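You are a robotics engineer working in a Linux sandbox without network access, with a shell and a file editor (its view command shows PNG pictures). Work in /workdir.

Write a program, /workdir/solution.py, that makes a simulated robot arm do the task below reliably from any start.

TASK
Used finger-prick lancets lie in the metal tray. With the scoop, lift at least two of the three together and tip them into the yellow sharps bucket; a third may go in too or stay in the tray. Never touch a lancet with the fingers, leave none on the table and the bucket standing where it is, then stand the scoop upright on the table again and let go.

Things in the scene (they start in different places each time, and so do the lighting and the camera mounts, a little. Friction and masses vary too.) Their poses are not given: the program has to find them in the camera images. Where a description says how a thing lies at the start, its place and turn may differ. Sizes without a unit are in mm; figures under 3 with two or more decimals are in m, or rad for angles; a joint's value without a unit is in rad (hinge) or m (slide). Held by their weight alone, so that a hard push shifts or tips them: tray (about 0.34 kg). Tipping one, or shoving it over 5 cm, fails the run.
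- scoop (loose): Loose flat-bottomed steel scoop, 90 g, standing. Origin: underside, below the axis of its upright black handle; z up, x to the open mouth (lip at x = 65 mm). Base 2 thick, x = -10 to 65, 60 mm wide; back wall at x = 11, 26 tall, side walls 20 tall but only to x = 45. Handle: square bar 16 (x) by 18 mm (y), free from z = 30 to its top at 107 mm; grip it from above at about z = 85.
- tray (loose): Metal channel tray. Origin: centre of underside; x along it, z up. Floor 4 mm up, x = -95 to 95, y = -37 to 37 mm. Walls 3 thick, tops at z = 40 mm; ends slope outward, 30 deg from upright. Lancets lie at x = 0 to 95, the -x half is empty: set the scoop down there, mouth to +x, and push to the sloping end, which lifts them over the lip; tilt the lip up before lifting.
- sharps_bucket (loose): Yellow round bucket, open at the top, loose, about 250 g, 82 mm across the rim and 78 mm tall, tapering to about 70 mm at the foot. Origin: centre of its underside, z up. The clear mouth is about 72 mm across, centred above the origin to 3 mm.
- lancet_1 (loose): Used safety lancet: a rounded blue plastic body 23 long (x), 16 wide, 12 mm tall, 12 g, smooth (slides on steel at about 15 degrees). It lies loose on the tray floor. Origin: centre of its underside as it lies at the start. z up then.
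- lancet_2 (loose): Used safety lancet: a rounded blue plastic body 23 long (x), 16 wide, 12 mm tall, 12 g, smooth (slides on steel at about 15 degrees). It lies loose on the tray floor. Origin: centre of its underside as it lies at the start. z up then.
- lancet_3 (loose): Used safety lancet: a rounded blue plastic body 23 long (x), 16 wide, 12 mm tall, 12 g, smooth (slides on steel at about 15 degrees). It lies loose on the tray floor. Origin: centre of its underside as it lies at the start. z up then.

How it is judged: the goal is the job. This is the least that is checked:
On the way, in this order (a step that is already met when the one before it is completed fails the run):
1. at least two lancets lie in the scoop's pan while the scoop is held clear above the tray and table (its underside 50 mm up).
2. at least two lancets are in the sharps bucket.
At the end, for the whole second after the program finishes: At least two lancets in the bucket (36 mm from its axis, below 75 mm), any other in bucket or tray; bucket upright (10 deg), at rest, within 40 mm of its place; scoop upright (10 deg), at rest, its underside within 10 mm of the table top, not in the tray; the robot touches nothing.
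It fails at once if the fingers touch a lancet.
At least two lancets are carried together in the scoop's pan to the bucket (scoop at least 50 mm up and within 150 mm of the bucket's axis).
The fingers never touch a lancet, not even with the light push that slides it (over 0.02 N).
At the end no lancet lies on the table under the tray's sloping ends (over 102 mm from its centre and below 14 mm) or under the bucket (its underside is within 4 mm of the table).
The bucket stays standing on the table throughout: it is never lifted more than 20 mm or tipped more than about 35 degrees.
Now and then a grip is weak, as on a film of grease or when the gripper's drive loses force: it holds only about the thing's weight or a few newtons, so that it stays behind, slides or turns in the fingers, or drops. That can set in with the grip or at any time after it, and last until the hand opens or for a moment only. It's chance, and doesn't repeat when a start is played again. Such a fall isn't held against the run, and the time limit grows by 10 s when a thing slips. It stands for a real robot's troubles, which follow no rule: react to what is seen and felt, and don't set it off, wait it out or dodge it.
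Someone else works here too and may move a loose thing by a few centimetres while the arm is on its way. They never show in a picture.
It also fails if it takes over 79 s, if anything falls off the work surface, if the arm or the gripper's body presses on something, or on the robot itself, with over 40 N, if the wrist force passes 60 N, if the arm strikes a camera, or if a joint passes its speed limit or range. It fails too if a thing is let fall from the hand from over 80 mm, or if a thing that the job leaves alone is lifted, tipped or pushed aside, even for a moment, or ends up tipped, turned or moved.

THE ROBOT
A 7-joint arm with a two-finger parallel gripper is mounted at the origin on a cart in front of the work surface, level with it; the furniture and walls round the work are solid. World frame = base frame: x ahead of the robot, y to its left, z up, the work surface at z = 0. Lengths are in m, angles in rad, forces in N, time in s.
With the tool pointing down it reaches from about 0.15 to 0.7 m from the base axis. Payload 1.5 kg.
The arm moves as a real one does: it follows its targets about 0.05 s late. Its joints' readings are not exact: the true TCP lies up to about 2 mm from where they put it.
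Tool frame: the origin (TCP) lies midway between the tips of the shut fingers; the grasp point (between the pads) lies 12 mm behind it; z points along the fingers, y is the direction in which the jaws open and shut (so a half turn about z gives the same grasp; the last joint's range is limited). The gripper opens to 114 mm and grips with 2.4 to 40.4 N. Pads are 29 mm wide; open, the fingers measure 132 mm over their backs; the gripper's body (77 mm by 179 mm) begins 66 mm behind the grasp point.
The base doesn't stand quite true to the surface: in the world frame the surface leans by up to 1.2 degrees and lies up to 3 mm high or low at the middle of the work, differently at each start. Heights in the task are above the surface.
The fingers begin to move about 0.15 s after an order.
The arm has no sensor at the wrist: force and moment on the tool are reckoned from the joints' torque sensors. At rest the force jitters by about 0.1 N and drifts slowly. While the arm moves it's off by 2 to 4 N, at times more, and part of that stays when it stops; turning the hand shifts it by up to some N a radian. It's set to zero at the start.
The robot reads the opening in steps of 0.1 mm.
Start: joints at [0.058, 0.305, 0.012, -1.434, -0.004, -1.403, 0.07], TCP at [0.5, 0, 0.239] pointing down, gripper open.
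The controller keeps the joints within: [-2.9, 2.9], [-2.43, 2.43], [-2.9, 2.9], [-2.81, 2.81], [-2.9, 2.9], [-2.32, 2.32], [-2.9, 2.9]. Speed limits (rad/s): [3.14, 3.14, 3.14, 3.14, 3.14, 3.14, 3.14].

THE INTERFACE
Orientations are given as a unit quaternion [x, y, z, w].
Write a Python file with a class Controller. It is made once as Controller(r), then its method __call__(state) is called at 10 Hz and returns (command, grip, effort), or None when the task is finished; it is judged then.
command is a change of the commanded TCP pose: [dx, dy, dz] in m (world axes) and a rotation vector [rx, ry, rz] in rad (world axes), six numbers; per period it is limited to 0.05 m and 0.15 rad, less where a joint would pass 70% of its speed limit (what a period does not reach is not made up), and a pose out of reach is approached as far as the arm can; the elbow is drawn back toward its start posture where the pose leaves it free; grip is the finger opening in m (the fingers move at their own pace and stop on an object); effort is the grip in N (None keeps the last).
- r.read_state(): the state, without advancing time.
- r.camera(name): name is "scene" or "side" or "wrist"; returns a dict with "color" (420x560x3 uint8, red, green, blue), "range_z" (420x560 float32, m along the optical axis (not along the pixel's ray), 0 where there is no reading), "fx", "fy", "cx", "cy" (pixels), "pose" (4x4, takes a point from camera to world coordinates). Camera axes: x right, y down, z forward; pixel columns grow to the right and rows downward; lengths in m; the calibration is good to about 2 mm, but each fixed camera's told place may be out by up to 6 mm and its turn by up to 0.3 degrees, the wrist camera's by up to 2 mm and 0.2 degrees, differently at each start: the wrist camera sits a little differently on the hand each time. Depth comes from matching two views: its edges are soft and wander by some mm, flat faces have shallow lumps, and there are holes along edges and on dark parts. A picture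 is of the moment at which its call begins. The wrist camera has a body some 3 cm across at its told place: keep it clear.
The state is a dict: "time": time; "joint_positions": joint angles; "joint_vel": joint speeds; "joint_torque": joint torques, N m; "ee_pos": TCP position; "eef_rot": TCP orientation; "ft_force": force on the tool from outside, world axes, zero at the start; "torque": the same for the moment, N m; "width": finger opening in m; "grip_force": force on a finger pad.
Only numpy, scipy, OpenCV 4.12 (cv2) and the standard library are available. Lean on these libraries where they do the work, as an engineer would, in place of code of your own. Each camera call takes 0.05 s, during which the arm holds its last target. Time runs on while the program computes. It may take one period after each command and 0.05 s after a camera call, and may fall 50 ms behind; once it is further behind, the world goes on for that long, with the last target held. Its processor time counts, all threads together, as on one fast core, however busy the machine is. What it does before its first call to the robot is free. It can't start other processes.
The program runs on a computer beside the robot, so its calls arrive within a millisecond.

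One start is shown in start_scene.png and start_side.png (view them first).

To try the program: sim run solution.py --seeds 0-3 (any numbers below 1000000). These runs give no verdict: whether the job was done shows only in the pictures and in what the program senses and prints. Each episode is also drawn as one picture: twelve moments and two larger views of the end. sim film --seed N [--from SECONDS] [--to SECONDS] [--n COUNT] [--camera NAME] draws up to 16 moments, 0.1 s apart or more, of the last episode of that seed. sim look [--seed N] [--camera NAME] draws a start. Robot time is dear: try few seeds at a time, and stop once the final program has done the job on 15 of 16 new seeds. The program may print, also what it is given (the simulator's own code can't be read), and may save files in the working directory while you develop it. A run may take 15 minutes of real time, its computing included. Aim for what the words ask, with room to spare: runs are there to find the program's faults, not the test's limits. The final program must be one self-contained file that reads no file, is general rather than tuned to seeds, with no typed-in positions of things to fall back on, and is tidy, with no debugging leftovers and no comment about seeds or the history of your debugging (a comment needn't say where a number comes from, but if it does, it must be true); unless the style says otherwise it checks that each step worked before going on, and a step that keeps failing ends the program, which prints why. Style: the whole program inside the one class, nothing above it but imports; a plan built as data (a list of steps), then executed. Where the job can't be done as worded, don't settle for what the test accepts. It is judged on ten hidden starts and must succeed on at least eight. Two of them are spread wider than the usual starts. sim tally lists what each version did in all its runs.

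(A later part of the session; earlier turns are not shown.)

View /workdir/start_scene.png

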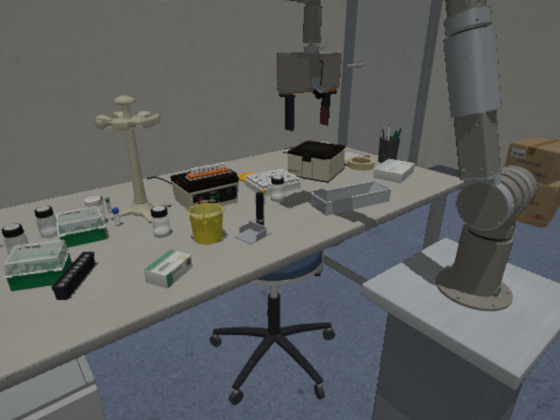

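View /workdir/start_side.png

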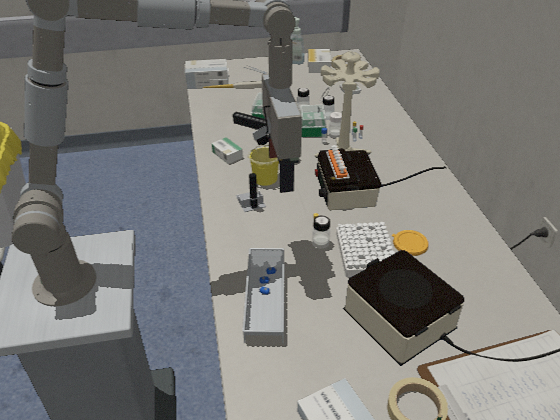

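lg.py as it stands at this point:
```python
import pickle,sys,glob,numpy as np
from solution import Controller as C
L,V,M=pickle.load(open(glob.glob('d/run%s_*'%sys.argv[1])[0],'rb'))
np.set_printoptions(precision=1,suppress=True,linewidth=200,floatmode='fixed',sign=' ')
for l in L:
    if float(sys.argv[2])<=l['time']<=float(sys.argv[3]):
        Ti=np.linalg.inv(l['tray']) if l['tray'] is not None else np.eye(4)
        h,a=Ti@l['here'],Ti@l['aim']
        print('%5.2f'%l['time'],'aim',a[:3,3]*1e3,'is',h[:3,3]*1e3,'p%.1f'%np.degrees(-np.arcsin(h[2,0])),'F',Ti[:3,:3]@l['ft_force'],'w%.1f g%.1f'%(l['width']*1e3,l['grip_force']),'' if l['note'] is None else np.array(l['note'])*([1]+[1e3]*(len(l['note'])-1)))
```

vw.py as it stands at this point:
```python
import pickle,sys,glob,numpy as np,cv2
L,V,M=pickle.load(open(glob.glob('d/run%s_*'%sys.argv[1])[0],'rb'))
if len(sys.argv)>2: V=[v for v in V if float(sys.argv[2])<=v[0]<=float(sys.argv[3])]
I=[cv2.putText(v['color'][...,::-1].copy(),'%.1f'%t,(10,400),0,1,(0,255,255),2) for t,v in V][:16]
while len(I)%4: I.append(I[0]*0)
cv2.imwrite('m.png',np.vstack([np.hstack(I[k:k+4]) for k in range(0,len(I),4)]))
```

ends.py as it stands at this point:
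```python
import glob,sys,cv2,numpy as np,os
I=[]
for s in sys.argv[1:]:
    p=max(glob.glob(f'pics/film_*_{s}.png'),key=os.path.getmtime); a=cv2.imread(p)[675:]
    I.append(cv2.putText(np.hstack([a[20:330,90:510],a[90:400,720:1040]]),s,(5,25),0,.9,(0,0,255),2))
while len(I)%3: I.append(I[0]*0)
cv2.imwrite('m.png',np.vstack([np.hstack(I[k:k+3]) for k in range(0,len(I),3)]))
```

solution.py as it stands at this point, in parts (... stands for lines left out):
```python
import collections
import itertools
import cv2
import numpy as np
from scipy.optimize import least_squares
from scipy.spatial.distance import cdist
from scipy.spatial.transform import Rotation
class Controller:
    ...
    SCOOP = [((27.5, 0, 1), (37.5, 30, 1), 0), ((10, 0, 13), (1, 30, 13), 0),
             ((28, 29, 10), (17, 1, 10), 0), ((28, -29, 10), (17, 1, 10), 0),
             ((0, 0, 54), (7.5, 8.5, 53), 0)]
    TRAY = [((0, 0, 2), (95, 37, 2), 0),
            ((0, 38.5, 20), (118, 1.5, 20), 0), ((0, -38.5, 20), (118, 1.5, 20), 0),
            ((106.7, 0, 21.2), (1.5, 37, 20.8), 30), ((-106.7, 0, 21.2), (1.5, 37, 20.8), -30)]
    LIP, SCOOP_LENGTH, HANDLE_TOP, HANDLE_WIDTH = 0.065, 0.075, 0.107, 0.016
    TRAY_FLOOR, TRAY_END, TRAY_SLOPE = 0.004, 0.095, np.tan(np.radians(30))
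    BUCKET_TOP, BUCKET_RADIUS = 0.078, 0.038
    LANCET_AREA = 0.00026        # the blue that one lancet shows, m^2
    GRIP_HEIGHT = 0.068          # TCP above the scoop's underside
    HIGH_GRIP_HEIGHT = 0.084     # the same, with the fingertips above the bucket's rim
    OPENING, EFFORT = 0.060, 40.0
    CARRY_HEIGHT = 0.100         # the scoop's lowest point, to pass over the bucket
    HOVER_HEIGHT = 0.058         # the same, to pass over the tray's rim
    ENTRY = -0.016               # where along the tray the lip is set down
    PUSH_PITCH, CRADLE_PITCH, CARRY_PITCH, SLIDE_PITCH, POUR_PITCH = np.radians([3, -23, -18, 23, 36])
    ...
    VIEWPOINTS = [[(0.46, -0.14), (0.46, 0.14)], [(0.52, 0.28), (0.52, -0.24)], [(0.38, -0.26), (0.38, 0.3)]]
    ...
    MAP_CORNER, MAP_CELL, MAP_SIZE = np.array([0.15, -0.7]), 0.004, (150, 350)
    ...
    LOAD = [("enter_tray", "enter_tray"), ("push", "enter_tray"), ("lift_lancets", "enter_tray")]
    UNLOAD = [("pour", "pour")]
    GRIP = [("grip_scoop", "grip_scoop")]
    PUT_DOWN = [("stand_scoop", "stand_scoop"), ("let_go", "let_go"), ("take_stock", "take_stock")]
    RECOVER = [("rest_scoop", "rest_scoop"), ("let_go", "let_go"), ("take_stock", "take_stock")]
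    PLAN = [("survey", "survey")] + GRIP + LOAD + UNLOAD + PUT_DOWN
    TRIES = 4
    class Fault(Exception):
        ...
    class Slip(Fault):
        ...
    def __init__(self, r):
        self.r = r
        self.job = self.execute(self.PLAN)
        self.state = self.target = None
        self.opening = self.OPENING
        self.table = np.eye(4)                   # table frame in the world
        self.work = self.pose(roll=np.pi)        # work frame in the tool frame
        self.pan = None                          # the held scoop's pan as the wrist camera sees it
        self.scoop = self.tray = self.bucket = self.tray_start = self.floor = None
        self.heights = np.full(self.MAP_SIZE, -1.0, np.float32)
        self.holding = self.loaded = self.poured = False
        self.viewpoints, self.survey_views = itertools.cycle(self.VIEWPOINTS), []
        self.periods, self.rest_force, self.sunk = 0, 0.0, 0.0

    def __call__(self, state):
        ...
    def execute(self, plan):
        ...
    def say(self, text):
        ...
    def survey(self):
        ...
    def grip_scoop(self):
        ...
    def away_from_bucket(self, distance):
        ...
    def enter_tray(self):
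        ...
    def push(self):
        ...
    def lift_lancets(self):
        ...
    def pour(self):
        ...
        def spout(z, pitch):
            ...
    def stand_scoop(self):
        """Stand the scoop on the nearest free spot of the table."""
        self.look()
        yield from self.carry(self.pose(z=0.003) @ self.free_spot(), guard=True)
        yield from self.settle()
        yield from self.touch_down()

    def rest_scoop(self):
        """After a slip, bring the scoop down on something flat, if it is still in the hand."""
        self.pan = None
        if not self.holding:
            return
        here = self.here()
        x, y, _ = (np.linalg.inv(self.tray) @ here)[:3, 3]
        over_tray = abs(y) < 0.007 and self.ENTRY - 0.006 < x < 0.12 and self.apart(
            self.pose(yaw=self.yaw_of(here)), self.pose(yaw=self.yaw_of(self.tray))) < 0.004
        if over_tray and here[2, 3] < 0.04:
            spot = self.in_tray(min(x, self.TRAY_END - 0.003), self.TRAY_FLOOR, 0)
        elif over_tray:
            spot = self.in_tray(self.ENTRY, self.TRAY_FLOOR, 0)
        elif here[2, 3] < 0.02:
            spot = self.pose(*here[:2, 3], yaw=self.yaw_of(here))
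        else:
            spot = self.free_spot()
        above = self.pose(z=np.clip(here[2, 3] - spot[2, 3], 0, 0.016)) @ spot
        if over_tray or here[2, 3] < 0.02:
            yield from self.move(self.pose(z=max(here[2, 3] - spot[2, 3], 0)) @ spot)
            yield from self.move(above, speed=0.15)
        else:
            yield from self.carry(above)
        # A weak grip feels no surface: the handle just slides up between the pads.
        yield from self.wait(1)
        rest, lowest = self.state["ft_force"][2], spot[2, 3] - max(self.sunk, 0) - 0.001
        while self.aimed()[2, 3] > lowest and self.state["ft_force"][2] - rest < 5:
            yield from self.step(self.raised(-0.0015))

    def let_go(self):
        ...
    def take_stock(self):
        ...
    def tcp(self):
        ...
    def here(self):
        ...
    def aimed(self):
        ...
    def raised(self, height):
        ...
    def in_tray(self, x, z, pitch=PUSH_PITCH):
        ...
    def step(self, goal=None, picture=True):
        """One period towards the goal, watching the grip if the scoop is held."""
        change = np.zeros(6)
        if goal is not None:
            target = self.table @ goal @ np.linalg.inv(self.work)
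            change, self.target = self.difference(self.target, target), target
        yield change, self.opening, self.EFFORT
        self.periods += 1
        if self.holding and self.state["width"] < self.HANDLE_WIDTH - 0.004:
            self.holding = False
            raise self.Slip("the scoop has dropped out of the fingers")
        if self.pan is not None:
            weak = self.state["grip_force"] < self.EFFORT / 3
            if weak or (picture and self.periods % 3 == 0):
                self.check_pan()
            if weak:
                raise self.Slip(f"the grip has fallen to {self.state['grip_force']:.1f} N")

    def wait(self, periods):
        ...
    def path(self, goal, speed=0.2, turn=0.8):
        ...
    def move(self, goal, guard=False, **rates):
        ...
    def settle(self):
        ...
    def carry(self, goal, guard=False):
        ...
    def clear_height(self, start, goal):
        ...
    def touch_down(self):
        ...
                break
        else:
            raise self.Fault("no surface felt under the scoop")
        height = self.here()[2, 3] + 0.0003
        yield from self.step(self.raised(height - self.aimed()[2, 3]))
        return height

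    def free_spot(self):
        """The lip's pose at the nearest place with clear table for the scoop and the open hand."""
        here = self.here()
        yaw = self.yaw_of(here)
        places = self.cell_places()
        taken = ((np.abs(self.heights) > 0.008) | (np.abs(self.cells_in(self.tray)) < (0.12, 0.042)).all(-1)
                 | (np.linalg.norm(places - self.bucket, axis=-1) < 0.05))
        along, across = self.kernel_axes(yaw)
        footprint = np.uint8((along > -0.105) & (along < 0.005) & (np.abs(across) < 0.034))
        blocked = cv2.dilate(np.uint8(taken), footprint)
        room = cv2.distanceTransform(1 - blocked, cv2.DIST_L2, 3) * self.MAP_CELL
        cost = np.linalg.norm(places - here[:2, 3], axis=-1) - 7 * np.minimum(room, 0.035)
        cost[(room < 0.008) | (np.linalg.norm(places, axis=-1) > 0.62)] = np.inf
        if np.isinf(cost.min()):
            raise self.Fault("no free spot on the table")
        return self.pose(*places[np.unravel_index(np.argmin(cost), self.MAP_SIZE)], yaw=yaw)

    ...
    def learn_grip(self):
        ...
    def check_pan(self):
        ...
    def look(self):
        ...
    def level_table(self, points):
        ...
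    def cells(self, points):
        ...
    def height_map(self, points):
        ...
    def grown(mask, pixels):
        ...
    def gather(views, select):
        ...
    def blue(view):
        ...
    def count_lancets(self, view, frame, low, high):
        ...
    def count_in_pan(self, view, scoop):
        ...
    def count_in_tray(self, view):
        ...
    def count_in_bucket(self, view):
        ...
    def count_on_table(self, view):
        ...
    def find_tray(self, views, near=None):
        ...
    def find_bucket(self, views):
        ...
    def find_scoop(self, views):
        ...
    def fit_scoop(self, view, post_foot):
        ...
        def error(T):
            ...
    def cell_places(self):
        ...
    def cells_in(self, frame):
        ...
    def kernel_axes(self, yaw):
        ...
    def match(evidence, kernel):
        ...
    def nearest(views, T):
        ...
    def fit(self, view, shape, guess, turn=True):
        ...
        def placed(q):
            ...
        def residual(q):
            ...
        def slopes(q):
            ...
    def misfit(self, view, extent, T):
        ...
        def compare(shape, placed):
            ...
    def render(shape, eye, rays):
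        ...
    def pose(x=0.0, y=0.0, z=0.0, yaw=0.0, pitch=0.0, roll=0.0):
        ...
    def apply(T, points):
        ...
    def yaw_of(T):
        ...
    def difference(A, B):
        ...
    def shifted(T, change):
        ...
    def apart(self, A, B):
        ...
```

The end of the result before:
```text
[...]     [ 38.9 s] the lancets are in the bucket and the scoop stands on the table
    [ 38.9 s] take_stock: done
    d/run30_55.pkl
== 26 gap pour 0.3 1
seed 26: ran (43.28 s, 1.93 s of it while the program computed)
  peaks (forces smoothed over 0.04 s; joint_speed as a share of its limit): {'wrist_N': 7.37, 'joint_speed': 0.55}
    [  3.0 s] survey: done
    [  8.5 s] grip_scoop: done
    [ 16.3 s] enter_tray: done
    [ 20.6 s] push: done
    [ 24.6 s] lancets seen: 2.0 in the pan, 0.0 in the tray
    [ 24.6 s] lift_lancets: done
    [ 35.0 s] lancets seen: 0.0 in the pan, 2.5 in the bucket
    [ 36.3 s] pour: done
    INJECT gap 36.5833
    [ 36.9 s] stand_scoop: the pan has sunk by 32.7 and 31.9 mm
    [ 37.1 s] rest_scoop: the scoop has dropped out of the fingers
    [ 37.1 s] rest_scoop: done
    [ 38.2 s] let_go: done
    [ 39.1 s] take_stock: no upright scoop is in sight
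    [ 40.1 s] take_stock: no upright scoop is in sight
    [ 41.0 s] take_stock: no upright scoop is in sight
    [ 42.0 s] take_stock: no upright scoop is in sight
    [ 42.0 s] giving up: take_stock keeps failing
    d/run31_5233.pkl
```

```bash
cd /workdir; python3 lg.py 29 31.5 33.9; python3 lg.py 30 31.9 36; python3 vw.py 29 27 41
```

View /workdir/m.png

```text
31.56 aim [ 24.1   1.9  71.4] is [ 24.1   1.9  71.4] p0.1 F [-0.2  0.9 -1.0] w60.0 g0.0 
31.66 aim [ 24.1   1.9  71.4] is [ 24.1   1.9  71.4] p0.1 F [-0.0  1.1 -0.9] w57.5 g0.0 
31.76 aim [ 24.1   1.9  71.4] is [ 24.1   1.9  71.4] p0.1 F [-0.3  1.2 -0.3] w47.7 g0.0 
31.86 aim [ 24.1   1.9  71.4] is [ 24.1   1.9  71.4] p0.1 F [-0.4  0.9 -0.6] w36.6 g0.0 
31.96 aim [ 24.1   1.9  71.4] is [ 24.1   1.9  71.4] p0.1 F [-0.2  0.8 -0.3] w25.4 g0.0 
32.06 aim [ 24.1   1.9  71.4] is [ 24.0   1.9  71.4] p0.1 F [ 0.4  1.1  1.5] w15.8 g40.0 
32.16 aim [ 24.1   1.9  71.4] is [ 24.0   1.9  71.4] p0.1 F [ 0.5  1.1  0.5] w15.8 g40.0 
32.26 aim [ 90.0   3.2   7.7] is [ 89.9   3.2   4.0] p-0.0 F [ 1.0  1.3  0.0] w15.9 g17.3 
32.41 aim [ 90.0   3.2  15.2] is [ 90.5   4.9   4.1] p-0.1 F [-1.4  0.5 -0.1] w15.9 g15.5 
32.51 aim [ 90.0   3.2  18.9] is [ 91.7   7.5   7.2] p-0.3 F [-0.8  1.2 -2.7] w15.9 g15.5 
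32.61 aim [ 90.5   1.6  13.0] is [ 91.0   5.5  10.6] p-0.2 F [ 1.2  1.3 -1.6] w15.9 g15.5 
32.76 aim [ 91.0   0.0  10.6] is [ 90.5   3.5  13.5] p-0.1 F [-0.7  2.5 -2.1] w15.9 g15.5 
32.86 aim [ 91.0   0.0  10.6] is [ 90.9   1.6  13.4] p-0.0 F [-0.0  3.5 -2.6] w15.9 g15.5 
32.96 aim [ 91.0   0.0  10.6] is [90.8 -1.3 12.6] p0.1 F [ 0.8  1.8 -2.6] w15.9 g15.5 
33.06 aim [ 91.0   0.0   9.1] is [91.0 -0.3 12.3] p0.0 F [ 0.4  2.5 -1.2] w15.9 g15.5 
33.16 aim [ 91.0   0.0   7.6] is [90.9 -0.5 11.3] p0.0 F [ 0.1  1.2 -2.2] w15.9 g15.5 
33.26 aim [ 91.0   0.0   6.1] is [90.5 -1.8  9.8] p0.1 F [ 0.9  2.1 -1.4] w15.9 g15.5 
33.36 aim [ 91.0   0.0   4.6] is [90.1 -2.8  8.2] p0.1 F [ 0.7  1.4 -0.3] w15.9 g15.5 
33.46 aim [ 91.0   0.0   3.1] is [90.4 -1.6  6.2] p0.1 F [ 2.0  0.9 -0.0] w15.9 g15.5 
33.56 aim [ 91.0   0.0   1.6] is [90.4 -1.6  4.6] p0.1 F [-0.4  0.9  0.7] w15.9 g15.5 
33.66 aim [ 91.0   0.0   0.1] is [90.4 -1.5  3.4] p0.1 F [-0.2  0.5  1.6] w15.9 g15.5 
33.76 aim [91.0  0.0 -1.4] is [90.4 -1.2  1.7] p0.1 F [-0.4  0.9  1.7] w15.9 g15.5 
33.86 aim [ 25.1   0.0  69.6] is [24.5 -0.6 71.0] p-0.0 F [ 0.9  1.1  0.1] w15.9 g15.5 
31.97 aim [ 225.7   57.6   77.7] is [ 227.5   56.2   78.6] p15.4 F [-0.3  2.5  0.3] w15.8 g40.0 
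32.07 aim [ 225.7   57.6   83.3] is [ 227.5   56.5   77.9] p17.0 F [ 0.5  1.9  1.4] w16.0 g2.4 
32.22 aim [ 225.7   57.6   94.4] is [ 227.5   59.5   78.3] p17.8 F [ 1.2  0.6  0.9] w16.0 g2.4 
32.32 aim [ 225.7   57.6  100.0] is [ 223.6   58.9   85.1] p17.9 F [-0.4  1.0 -0.1] w16.0 g2.4 
32.42 aim [ 223.9   59.3  100.0] is [ 223.7   56.6   95.5] p17.8 F [-0.2  1.4  0.6] w16.0 g2.4 
32.52 aim [ 218.8   64.3  100.0] is [ 225.9   57.9   99.2] p17.5 F [ 0.5  0.7  0.3] w16.0 g2.4 
32.62 aim [ 210.9   72.1  100.0] is [ 226.4   59.7  100.6] p16.5 F [ 2.2  1.3  1.3] w16.0 g2.4 
32.72 aim [ 200.9   81.9  100.0] is [ 217.7   66.6  100.8] p14.9 F [ 1.2  0.3 -0.0] w16.0 g2.4 
32.82 aim [ 189.9   92.8  100.0] is [ 208.0   75.5  101.1] p12.7 F [ 1.2 -0.2  0.9] w16.0 g2.4 
32.92 aim [ 178.8  103.7  100.0] is [ 196.5   85.9  101.3] p10.2 F [ 1.3  1.2  1.4] w16.0 g2.4 
33.02 aim [ 168.8  113.6  100.0] is [ 184.6   96.9  101.5] p7.5 F [ 0.5  1.2 -0.7] w16.0 g2.4 
33.12 aim [ 160.9  121.4  100.0] is [ 172.3  107.8  101.5] p4.9 F [ 1.1  0.7  0.9] w16.0 g2.4 
33.22 aim [ 155.8  126.4  100.0] is [ 159.9  117.8  101.6] p2.8 F [ 0.0  0.8  0.9] w16.0 g2.4 
33.32 aim [ 154.1  128.1  100.0] is [ 153.4  124.8  101.5] p1.2 F [ 0.2  1.2 -0.0] w16.0 g2.4 
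33.42 aim [ 154.1  128.1   97.5] is [ 149.9  128.0  101.4] p0.4 F [-0.9  1.7  1.2] w16.0 g2.4 
33.52 aim [ 154.1  128.1   90.2] is [ 151.6  127.5  100.0] p0.1 F [-0.3  1.0 -0.0] w16.0 g2.4 
33.62 aim [ 154.1  128.1   79.0] is [ 155.3  126.3   95.9] p0.1 F [ 0.3  1.5  1.8] w16.0 g2.4 
33.72 aim [ 154.1  128.1   65.3] is [ 155.9  125.4   86.2] p0.1 F [-0.7  0.9  2.4] w16.0 g2.4 
33.82 aim [ 154.1  128.1   50.7] is [ 154.6  125.4   73.1] p0.1 F [ 0.7  2.4  1.3] w16.0 g2.4 
33.92 aim [ 154.1  128.1   37.0] is [ 153.5  125.8   58.7] p0.1 F [-0.2  2.3  0.3] w16.0 g2.4 
34.02 aim [ 154.1  128.1   25.8] is [ 153.9  125.9   44.5] p0.0 F [-0.3 -0.1  0.3] w16.0 g2.4 
34.12 aim [ 154.1  128.1   18.5] is [ 153.8  126.0   32.0] p0.0 F [ 0.3  1.4  1.7] w16.0 g2.4 
34.22 aim [ 154.1  128.1   16.0] is [ 153.9  126.1   22.7] p0.0 F [ 1.3  1.9  0.1] w16.0 g2.4 
34.32 aim [ 154.1  128.1   16.0] is [ 154.1  126.8   17.7] p0.0 F [-0.4  2.6  1.1] w16.0 g2.4 
34.42 aim [ 154.1  128.1   14.5] is [ 154.2  127.1   16.4] p-0.0 F [-0.2  2.3  2.4] w16.0 g2.4 
34.52 aim [ 154.1  128.1   13.0] is [ 154.3  126.5   15.7] p0.0 F [ 0.2  1.9  1.6] w16.0 g2.4 
34.62 aim [ 154.1  128.1   11.5] is [ 154.3  126.5   14.0] p0.0 F [ 1.0  1.0  0.6] w16.0 g2.4 
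34.72 aim [ 154.1  128.1   10.0] is [ 154.4  126.8   12.3] p-0.0 F [-0.1  1.4  1.5] w16.0 g2.4 
34.82 aim [ 154.1  128.1    8.5] is [ 154.5  127.0   10.7] p-0.0 F [-0.4  1.6  1.4] w16.0 g2.4 
34.92 aim [ 154.1  128.1    7.0] is [ 154.5  127.1    9.2] p-0.0 F [ 0.6  1.0  0.8] w16.0 g2.4 
35.02 aim [ 154.1  128.1    5.5] is [ 154.5  127.1    7.7] p-0.0 F [-1.2  1.8  1.3] w16.0 g2.4 
35.12 aim [ 154.1  128.1    4.0] is [ 154.5  127.1    6.2] p-0.0 F [-0.0  1.0  2.1] w16.0 g2.4 
35.22 aim [ 154.1  128.1    2.5] is [ 154.4  127.4    5.0] p-0.0 F [ 0.2  1.7  5.0] w16.0 g2.4 
35.32 aim [ 154.1  128.1    1.0] is [ 154.5  127.4    4.5] p0.0 F [-0.1  1.6  5.1] w16.0 g2.4 
35.42 aim [154.1 128.1  -0.5] is [ 154.6  127.1    2.7] p0.0 F [ 1.2  0.1  7.1] w16.0 g2.4 
35.52 aim [  89.8  116.4   68.0] is [  90.3  115.3   69.4] p-0.0 F [ 1.2  1.3  7.5] w16.0 g2.4 
35.62 aim [  89.8  116.4   68.0] is [  90.3  115.2   69.4] p-0.0 F [  0.6   2.0  12.6] w15.8 g40.0 
35.72 aim [  89.8  116.4   68.0] is [  90.7  114.3   68.0] p-0.3 F [-0.2  1.2  1.0] w18.3 g0.0 
35.82 aim [  89.8  116.4   68.0] is [  90.6  115.7   67.3] p-0.0 F [ 0.2 -0.1  2.1] w28.0 g0.0 
35.92 aim [  89.8  116.4   68.0] is [  90.3  116.2   67.2] p0.1 F [ 0.8  0.7  1.1] w39.2 g0.0
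```

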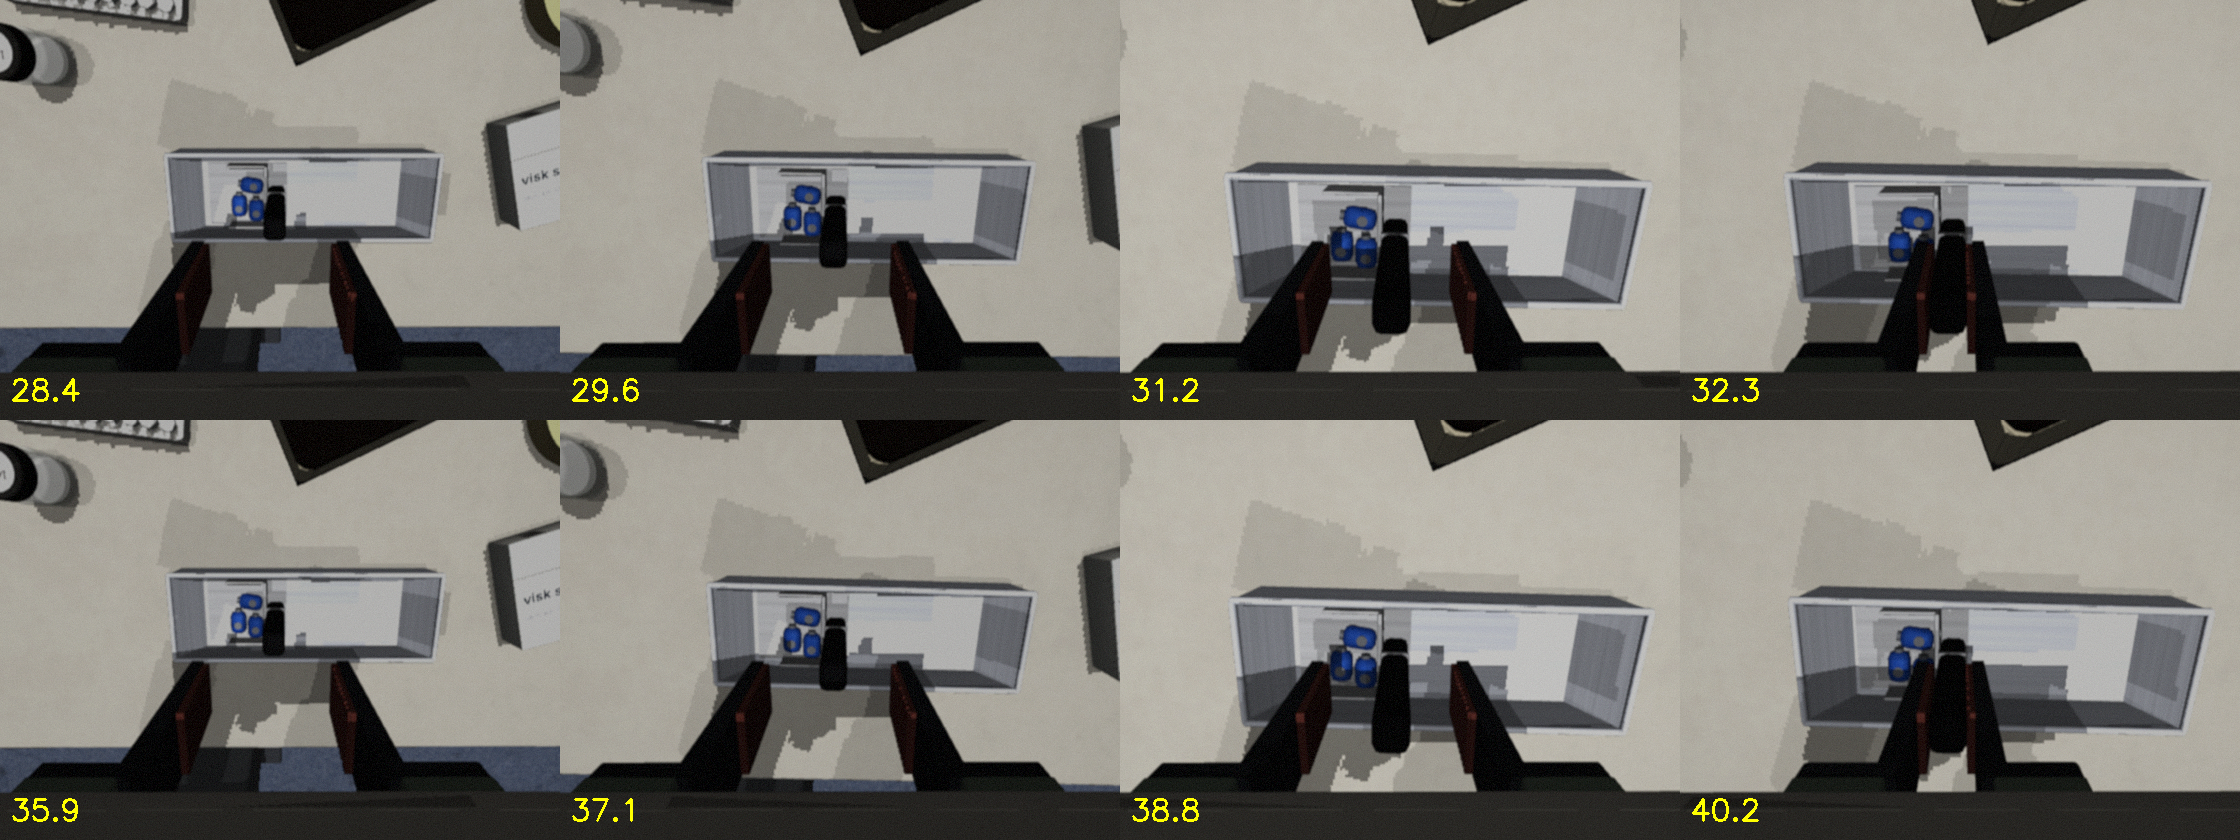

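```bash
cd /workdir; cat > edit.py <<'E'
s=open('solution.py').read()
def rep(a,b):
    global s
    assert a in s,a
    s=s.replace(a,b)
rep("< self.EFFORT / 3","< 0.6 * self.EFFORT")
rep("self.pose(z=0.003) @ self.free_spot()","self.pose(z=0.003) @ self.free_spot(room_wanted=0.035)")
rep("spot = self.free_spot()","spot = self.free_spot(room_wanted=0.015)")
rep("def free_spot(self):","def free_spot(self, room_wanted):")
rep("np.minimum(room, 0.035)","np.minimum(room, room_wanted)")
rep("""        self.holding = self.loaded = self.poured = False
""","""        self.holding = self.loaded = self.poured = False
""")
rep("""        self.periods, self.rest_force, self.sunk = 0, 0.0, 0.0
""","""        self.rest_force = 0.0                    # upward force read just before the last touch
        self.sunk = 0.0                          # how far the scoop has slid down in the fingers
        self.periods = 0
""")
open('solution.py','w').write(s)
E
python3 edit.py; sed -i 's/def free_spot(s):/def free_spot(s,**k):/; s/super().free_spot()/super().free_spot(**k)/' wrap.txt
sim run solution.py --seeds 100-107 > f1.txt; grep -vE ": done|drawn|printed" f1.txt; python3 ends.py 100 101 102 103 104 105 106 107
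```

View /workdir/m.png

```text
seed 100: ran (43.07 s, 2.22 s of it while the program computed)
  peaks (forces smoothed over 0.04 s; joint_speed as a share of its limit): {'wrist_N': 4.4, 'joint_speed': 0.46}
    [ 24.6 s] lancets seen: 2.5 in the pan, 0.0 in the tray
    [ 33.4 s] lancets seen: 0.0 in the pan, 2.6 in the bucket
    [ 41.7 s] lancets seen: 0.0 in the pan, 2.4 in the bucket, 0.0 on the table
    [ 41.7 s] the lancets are in the bucket and the scoop stands on the table
seed 101: ran (49.87 s, 2.77 s of it while the program computed)
  peaks (forces smoothed over 0.04 s; joint_speed as a share of its limit): {'wrist_N': 6.58, 'joint_speed': 0.47}
    [  7.9 s] grip_scoop: the grip has fallen to 23.2 N
    [ 10.3 s] lancets seen: 0.0 in the pan, 0.0 in the bucket, 0.0 on the table
    [ 10.3 s] take_stock: still to do: grip_scoop, enter_tray, push, lift_lancets, pour, stand_scoop, let_go, take_stock
    [ 31.8 s] lancets seen: 2.8 in the pan, 0.0 in the tray
    [ 40.1 s] lancets seen: 0.0 in the pan, 1.5 in the bucket
    [ 48.5 s] lancets seen: 0.0 in the pan, 2.4 in the bucket, 0.0 on the table
    [ 48.5 s] the lancets are in the bucket and the scoop stands on the table
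seed 102: ran (48.13 s, 2.48 s of it while the program computed)
  peaks (forces smoothed over 0.04 s; joint_speed as a share of its limit): {'wrist_N': 6.67, 'joint_speed': 0.43}; upsets: ['scoop was moved 26 mm at 4.5 s']
    [ 28.5 s] lancets seen: 2.1 in the pan, 0.0 in the tray
    [ 37.9 s] lancets seen: 0.0 in the pan, 1.8 in the bucket
    [ 46.8 s] lancets seen: 0.0 in the pan, 2.8 in the bucket, 0.0 on the table
    [ 46.8 s] the lancets are in the bucket and the scoop stands on the table
seed 103: ran (44.66 s, 2.36 s of it while the program computed)
  peaks (forces smoothed over 0.04 s; joint_speed as a share of its limit): {'wrist_N': 6.08, 'joint_speed': 0.46}; upsets: ['scoop was moved 18 mm at 4.1 s']
    [ 25.0 s] lancets seen: 2.1 in the pan, 0.0 in the tray
    [ 34.6 s] lancets seen: 0.0 in the pan, 2.1 in the bucket
    [ 43.3 s] lancets seen: 0.0 in the pan, 2.3 in the bucket, 0.0 on the table
    [ 43.3 s] the lancets are in the bucket and the scoop stands on the table
seed 104: ran (70.98 s, 4.78 s of it while the program computed)
  peaks (forces smoothed over 0.04 s; joint_speed as a share of its limit): {'wrist_N': 6.75, 'joint_speed': 0.44}
    [ 11.0 s] enter_tray: the grip has fallen to 16.4 N
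    [ 15.5 s] lancets seen: 0.0 in the pan, 0.0 in the bucket, 0.0 on the table
    [ 15.5 s] take_stock: still to do: grip_scoop, enter_tray, push, lift_lancets, pour, stand_scoop, let_go, take_stock
    [ 19.8 s] grip_scoop: the grip has fallen to 15.4 N
    [ 22.3 s] lancets seen: 0.0 in the pan, 0.0 in the bucket, 0.0 on the table
    [ 22.3 s] take_stock: still to do: grip_scoop, enter_tray, push, lift_lancets, pour, stand_scoop, let_go, take_stock
    [ 28.3 s] enter_tray: the grip has fallen to 12.7 N
    [ 32.8 s] lancets seen: 0.0 in the pan, 0.0 in the bucket, 0.0 on the table
    [ 32.8 s] take_stock: still to do: grip_scoop, enter_tray, push, lift_lancets, pour, stand_scoop, let_go, take_stock
    [ 52.0 s] lancets seen: 2.7 in the pan, 0.0 in the tray
    [ 61.1 s] lancets seen: 0.0 in the pan, 1.7 in the bucket
    [ 69.6 s] lancets seen: 0.0 in the pan, 2.7 in the bucket, 0.0 on the table
    [ 69.6 s] the lancets are in the bucket and the scoop stands on the table
seed 105: ran (45.77 s, 2.27 s of it while the program computed)
  peaks (forces smoothed over 0.04 s; joint_speed as a share of its limit): {'wrist_N': 6.95, 'joint_speed': 0.49}; upsets: ['scoop was moved 29 mm at 4.5 s']
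    [ 27.9 s] lancets seen: 2.5 in the pan, 0.0 in the tray
    [ 35.2 s] lancets seen: 0.0 in the pan, 2.9 in the bucket
    [ 44.4 s] lancets seen: 0.0 in the pan, 2.7 in the bucket, 0.0 on the table
    [ 44.4 s] the lancets are in the bucket and the scoop stands on the table
seed 106: ran (45.42 s, 2.22 s of it while the program computed)
  peaks (forces smoothed over 0.04 s; joint_speed as a share of its limit): {'wrist_N': 6.04, 'joint_speed': 0.53}
    [ 25.5 s] lancets seen: 2.0 in the pan, 0.0 in the tray
    [ 35.6 s] lancets seen: 0.0 in the pan, 0.1 in the bucket
    [ 44.1 s] lancets seen: 0.0 in the pan, 2.5 in the bucket, 0.0 on the table
    [ 44.1 s] the lancets are in the bucket and the scoop stands on the table
seed 107: ran (46.04 s, 2.14 s of it while the program computed)
  peaks (forces smoothed over 0.04 s; joint_speed as a share of its limit): {'wrist_N': 6.19, 'joint_speed': 0.49}
    [ 27.2 s] lancets seen: 1.8 in the pan, 0.0 in the tray
    [ 36.1 s] lancets seen: 0.0 in the pan, 2.1 in the bucket
    [ 44.7 s] lancets seen: 0.0 in the pan, 2.7 in the bucket, 0.0 on the table
    [ 44.7 s] the lancets are in the bucket and the scoop stands on the table
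8 run
```

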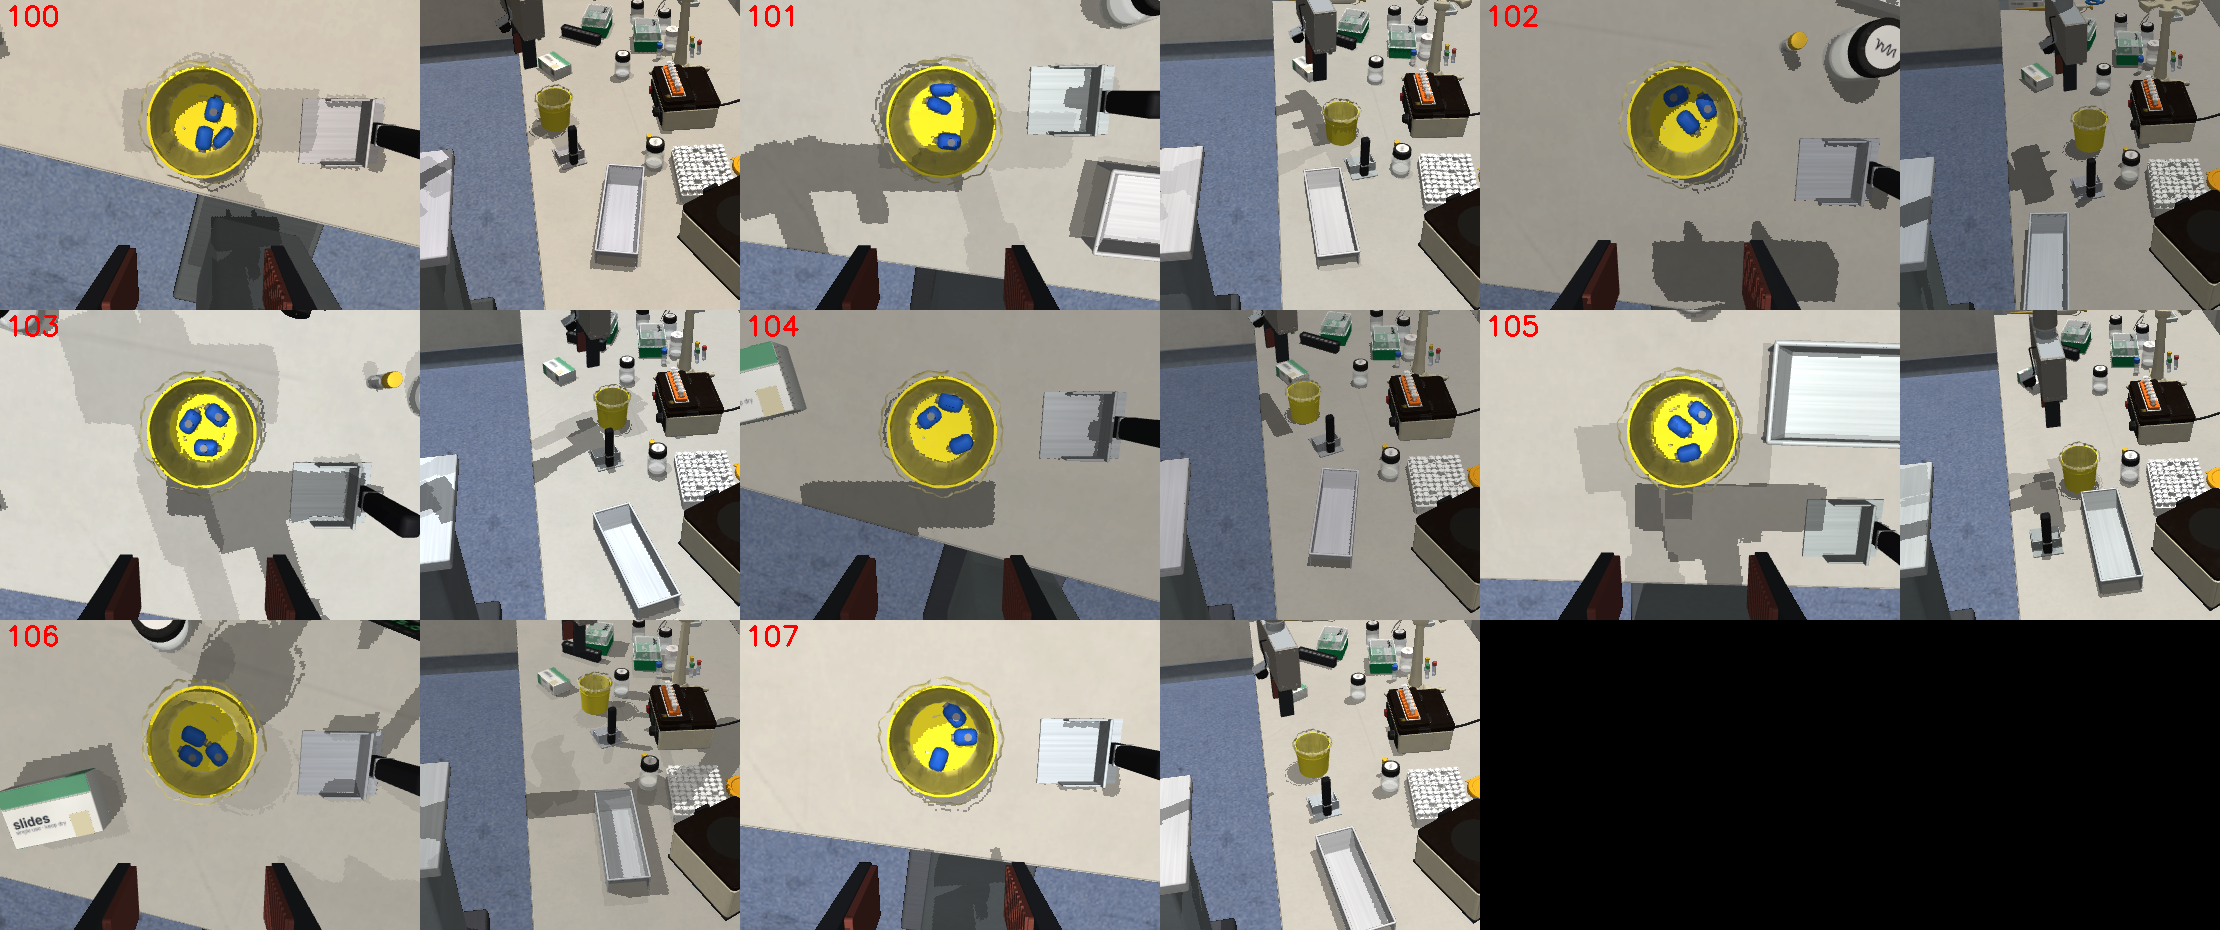

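```bash
cd /workdir; sim run solution.py --seeds 108-115 > f2.txt; grep -vE ": done|drawn|printed" f2.txt; python3 ends.py 108 109 110 111 112 113 114 115
```

View /workdir/m.png

```text
seed 108: ran (46.38 s, 2.83 s of it while the program computed)
  peaks (forces smoothed over 0.04 s; joint_speed as a share of its limit): {'wrist_N': 6.21, 'joint_speed': 0.56}; upsets: ['scoop was moved 27 mm at 4.1 s']
    [ 27.8 s] lancets seen: 2.2 in the pan, 0.0 in the tray
    [ 35.7 s] lancets seen: 0.0 in the pan, 2.0 in the bucket
    [ 45.0 s] lancets seen: 0.0 in the pan, 2.3 in the bucket, 0.0 on the table
    [ 45.0 s] the lancets are in the bucket and the scoop stands on the table
seed 109: ran (43.49 s, 2.19 s of it while the program computed)
  peaks (forces smoothed over 0.04 s; joint_speed as a share of its limit): {'wrist_N': 7.21, 'joint_speed': 0.45}
    [ 24.8 s] lancets seen: 2.1 in the pan, 0.0 in the tray
    [ 33.7 s] lancets seen: 0.0 in the pan, 2.3 in the bucket
    [ 42.1 s] lancets seen: 0.0 in the pan, 2.6 in the bucket, 0.0 on the table
    [ 42.1 s] the lancets are in the bucket and the scoop stands on the table
seed 110: ran (44.95 s, 2.1 s of it while the program computed)
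  peaks (forces smoothed over 0.04 s; joint_speed as a share of its limit): {'wrist_N': 7.06, 'joint_speed': 0.54}
    [ 26.1 s] lancets seen: 2.0 in the pan, 0.0 in the tray
    [ 34.9 s] lancets seen: 0.0 in the pan, 2.4 in the bucket
    [ 43.6 s] lancets seen: 0.0 in the pan, 2.7 in the bucket, 0.0 on the table
    [ 43.6 s] the lancets are in the bucket and the scoop stands on the table
seed 111: ran (45.18 s, 2.43 s of it while the program computed)
  peaks (forces smoothed over 0.04 s; joint_speed as a share of its limit): {'wrist_N': 5.78, 'joint_speed': 0.43}
    [ 25.6 s] lancets seen: 2.1 in the pan, 0.0 in the tray
    [ 35.3 s] lancets seen: 0.0 in the pan, 2.1 in the bucket
    [ 43.8 s] lancets seen: 0.0 in the pan, 2.0 in the bucket, 0.0 on the table
    [ 43.8 s] the lancets are in the bucket and the scoop stands on the table
seed 112: ran (44.98 s, 2.17 s of it while the program computed)
  peaks (forces smoothed over 0.04 s; joint_speed as a share of its limit): {'wrist_N': 7.05, 'joint_speed': 0.45}
    [ 25.0 s] lancets seen: 2.0 in the pan, 0.0 in the tray
    [ 35.0 s] lancets seen: 0.0 in the pan, 2.7 in the bucket
    [ 43.6 s] lancets seen: 0.0 in the pan, 2.7 in the bucket, 0.0 on the table
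    [ 43.6 s] the lancets are in the bucket and the scoop stands on the table
seed 113: ran (45.34 s, 2.24 s of it while the program computed)
  peaks (forces smoothed over 0.04 s; joint_speed as a share of its limit): {'wrist_N': 6.88, 'joint_speed': 0.54}
    [ 26.3 s] lancets seen: 1.9 in the pan, 0.0 in the tray
    [ 34.4 s] lancets seen: 0.0 in the pan, 1.8 in the bucket
    [ 44.0 s] lancets seen: 0.0 in the pan, 2.4 in the bucket, 0.0 on the table
    [ 44.0 s] the lancets are in the bucket and the scoop stands on the table
seed 114: ran (45.78 s, 2.18 s of it while the program computed)
  peaks (forces smoothed over 0.04 s; joint_speed as a share of its limit): {'wrist_N': 5.24, 'joint_speed': 0.42}
    [ 26.2 s] lancets seen: 2.1 in the pan, 0.0 in the tray
    [ 36.0 s] lancets seen: 0.0 in the pan, 1.7 in the bucket
    [ 44.4 s] lancets seen: 0.0 in the pan, 2.4 in the bucket, 0.0 on the table
    [ 44.4 s] the lancets are in the bucket and the scoop stands on the table
seed 115: ran (42.34 s, 2.09 s of it while the program computed)
  peaks (forces smoothed over 0.04 s; joint_speed as a share of its limit): {'wrist_N': 6.13, 'joint_speed': 0.54}
    [ 24.2 s] lancets seen: 2.0 in the pan, 0.0 in the tray
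    [ 31.8 s] lancets seen: 0.0 in the pan, 2.1 in the bucket
    [ 41.0 s] lancets seen: 0.0 in the pan, 2.5 in the bucket, 0.0 on the table
    [ 41.0 s] the lancets are in the bucket and the scoop stands on the table
8 run
```

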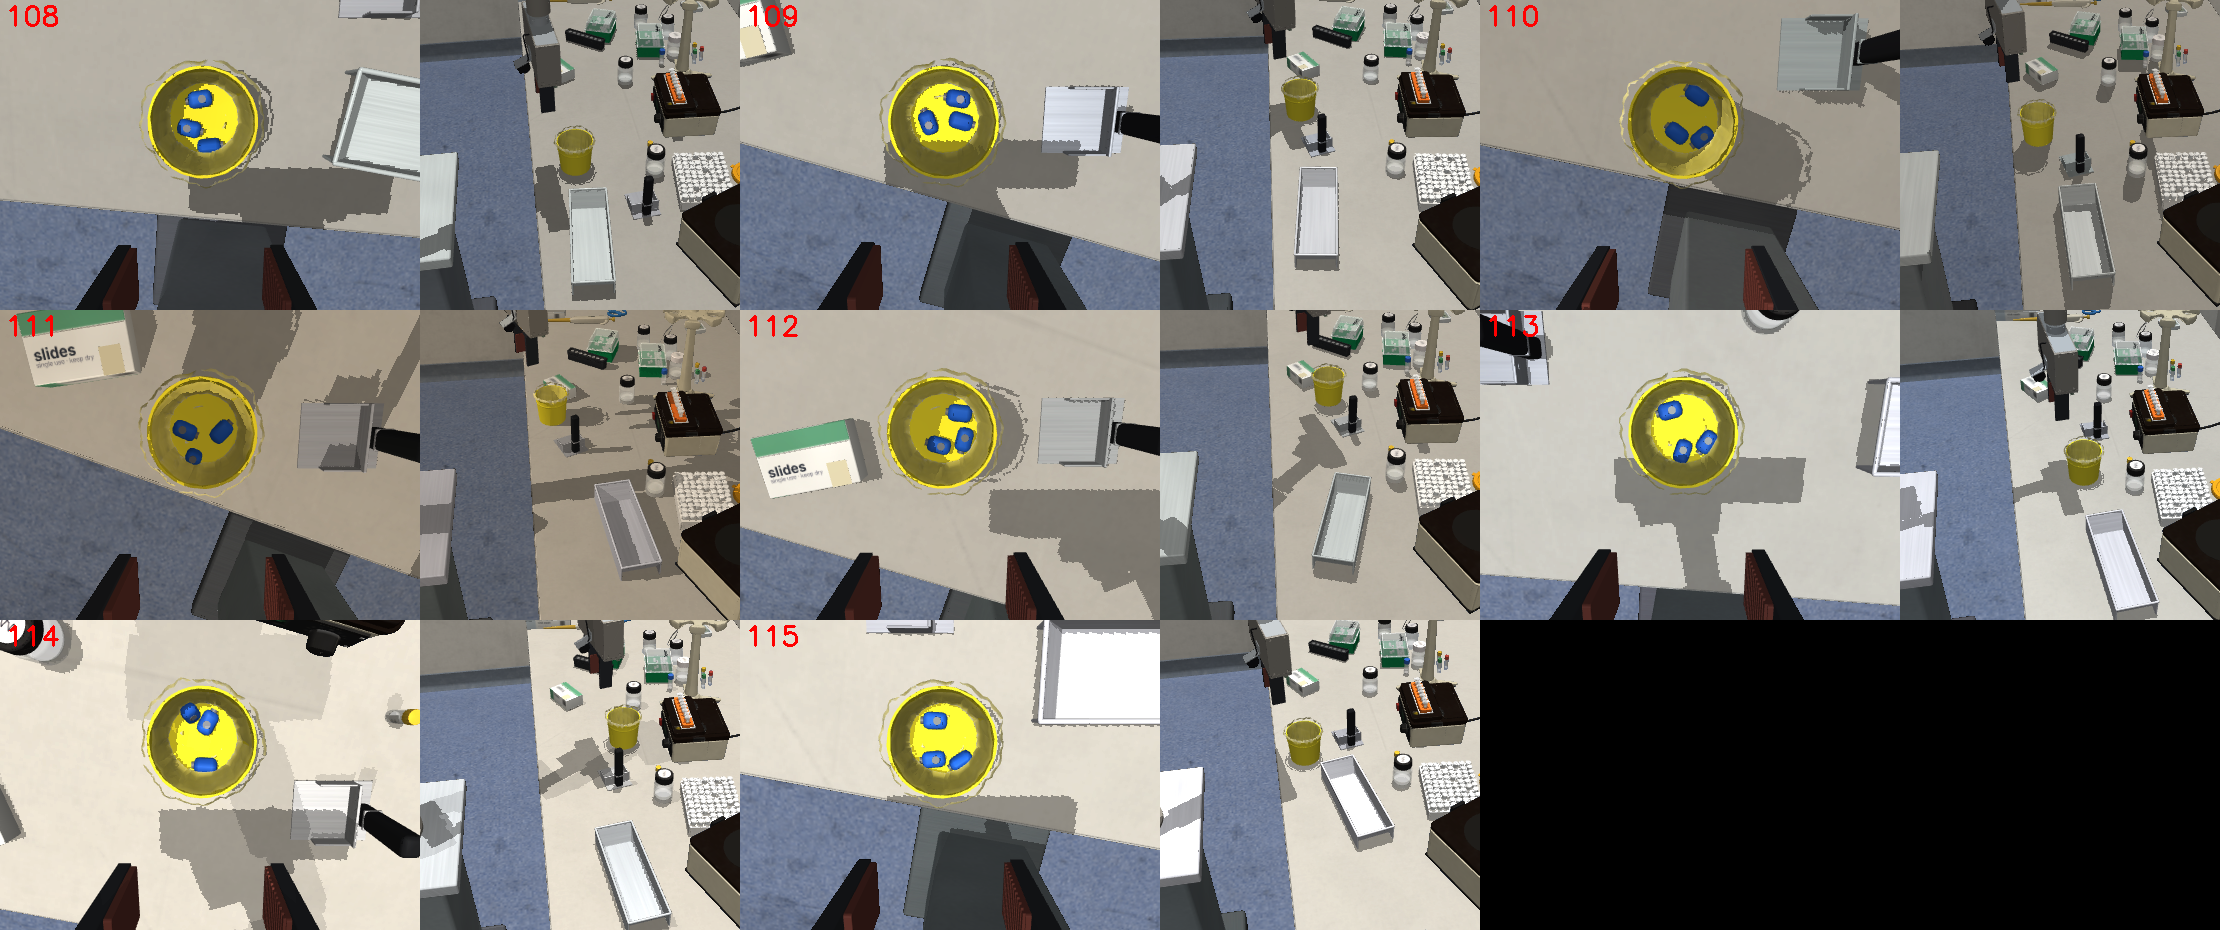

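```bash
cd /workdir; sim tally | tail -40; grep -nE "seed|note|dbg|open\(|pickle" solution.py; wc -l solution.py; mkdir -p dev; mv cap.py v*.py t.py lg.py hm.py fl.py ends.py edit.py dbg.py *.sh *.txt m.png m2.png d dev/; rm -rf __pycache__; ls
```

```text
versions 1-4: 11 runs
version 5, dbg.py: 6 runs, on seeds 6-11; peak wrist force 7 N, highest fall 41 mm, largest shift of a thing to be left alone 0 mm
version 6, dbg.py: 8 runs, on seeds 7,12-18; peak wrist force 8 N, highest fall 66 mm, largest shift of a thing to be left alone 15 mm
version 7, dbg.py: 1 runs, on seeds 13; peak wrist force 7 N, highest fall 39 mm, largest shift of a thing to be left alone 0 mm
version 8, inj_20.py: 1 runs, on seeds 20; peak wrist force 6 N, highest fall 35 mm, largest shift of a thing to be left alone 0 mm
version 9, inj_21.py: 1 runs, on seeds 21; peak wrist force 6 N, highest fall 34 mm, largest shift of a thing to be left alone 0 mm
version 10, inj_22.py: 1 runs, on seeds 22; peak wrist force 5 N, highest fall 33 mm, largest shift of a thing to be left alone 0 mm
version 11, inj_23.py: 1 runs, on seeds 23; peak wrist force 5 N, highest fall 55 mm, largest shift of a thing to be left alone 0 mm
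version 12, inj_21.py: 1 runs, on seeds 21; peak wrist force 8 N, highest fall 42 mm, largest shift of a thing to be left alone 0 mm
version 13, inj_24.py: 1 runs, on seeds 24; peak wrist force 6 N, highest fall 45 mm, largest shift of a thing to be left alone 0 mm
version 14, inj_25.py: 1 runs, on seeds 25; peak wrist force 10 N, highest fall 40 mm, largest shift of a thing to be left alone 0 mm
version 15, inj_26.py: 1 runs, on seeds 26; peak wrist force 7 N, highest fall 34 mm, largest shift of a thing to be left alone 0 mm
version 16, solution.py as it stands: 16 runs, on seeds 100-115; peak wrist force 7 N, highest fall 56 mm, largest shift of a thing to be left alone 0 mm
478:        """Measure where the scoop sits in the hand, and note which pixels show its pan."""
785 solution.py
dev
pics
solution.py
start_scene.png
start_side.png
```

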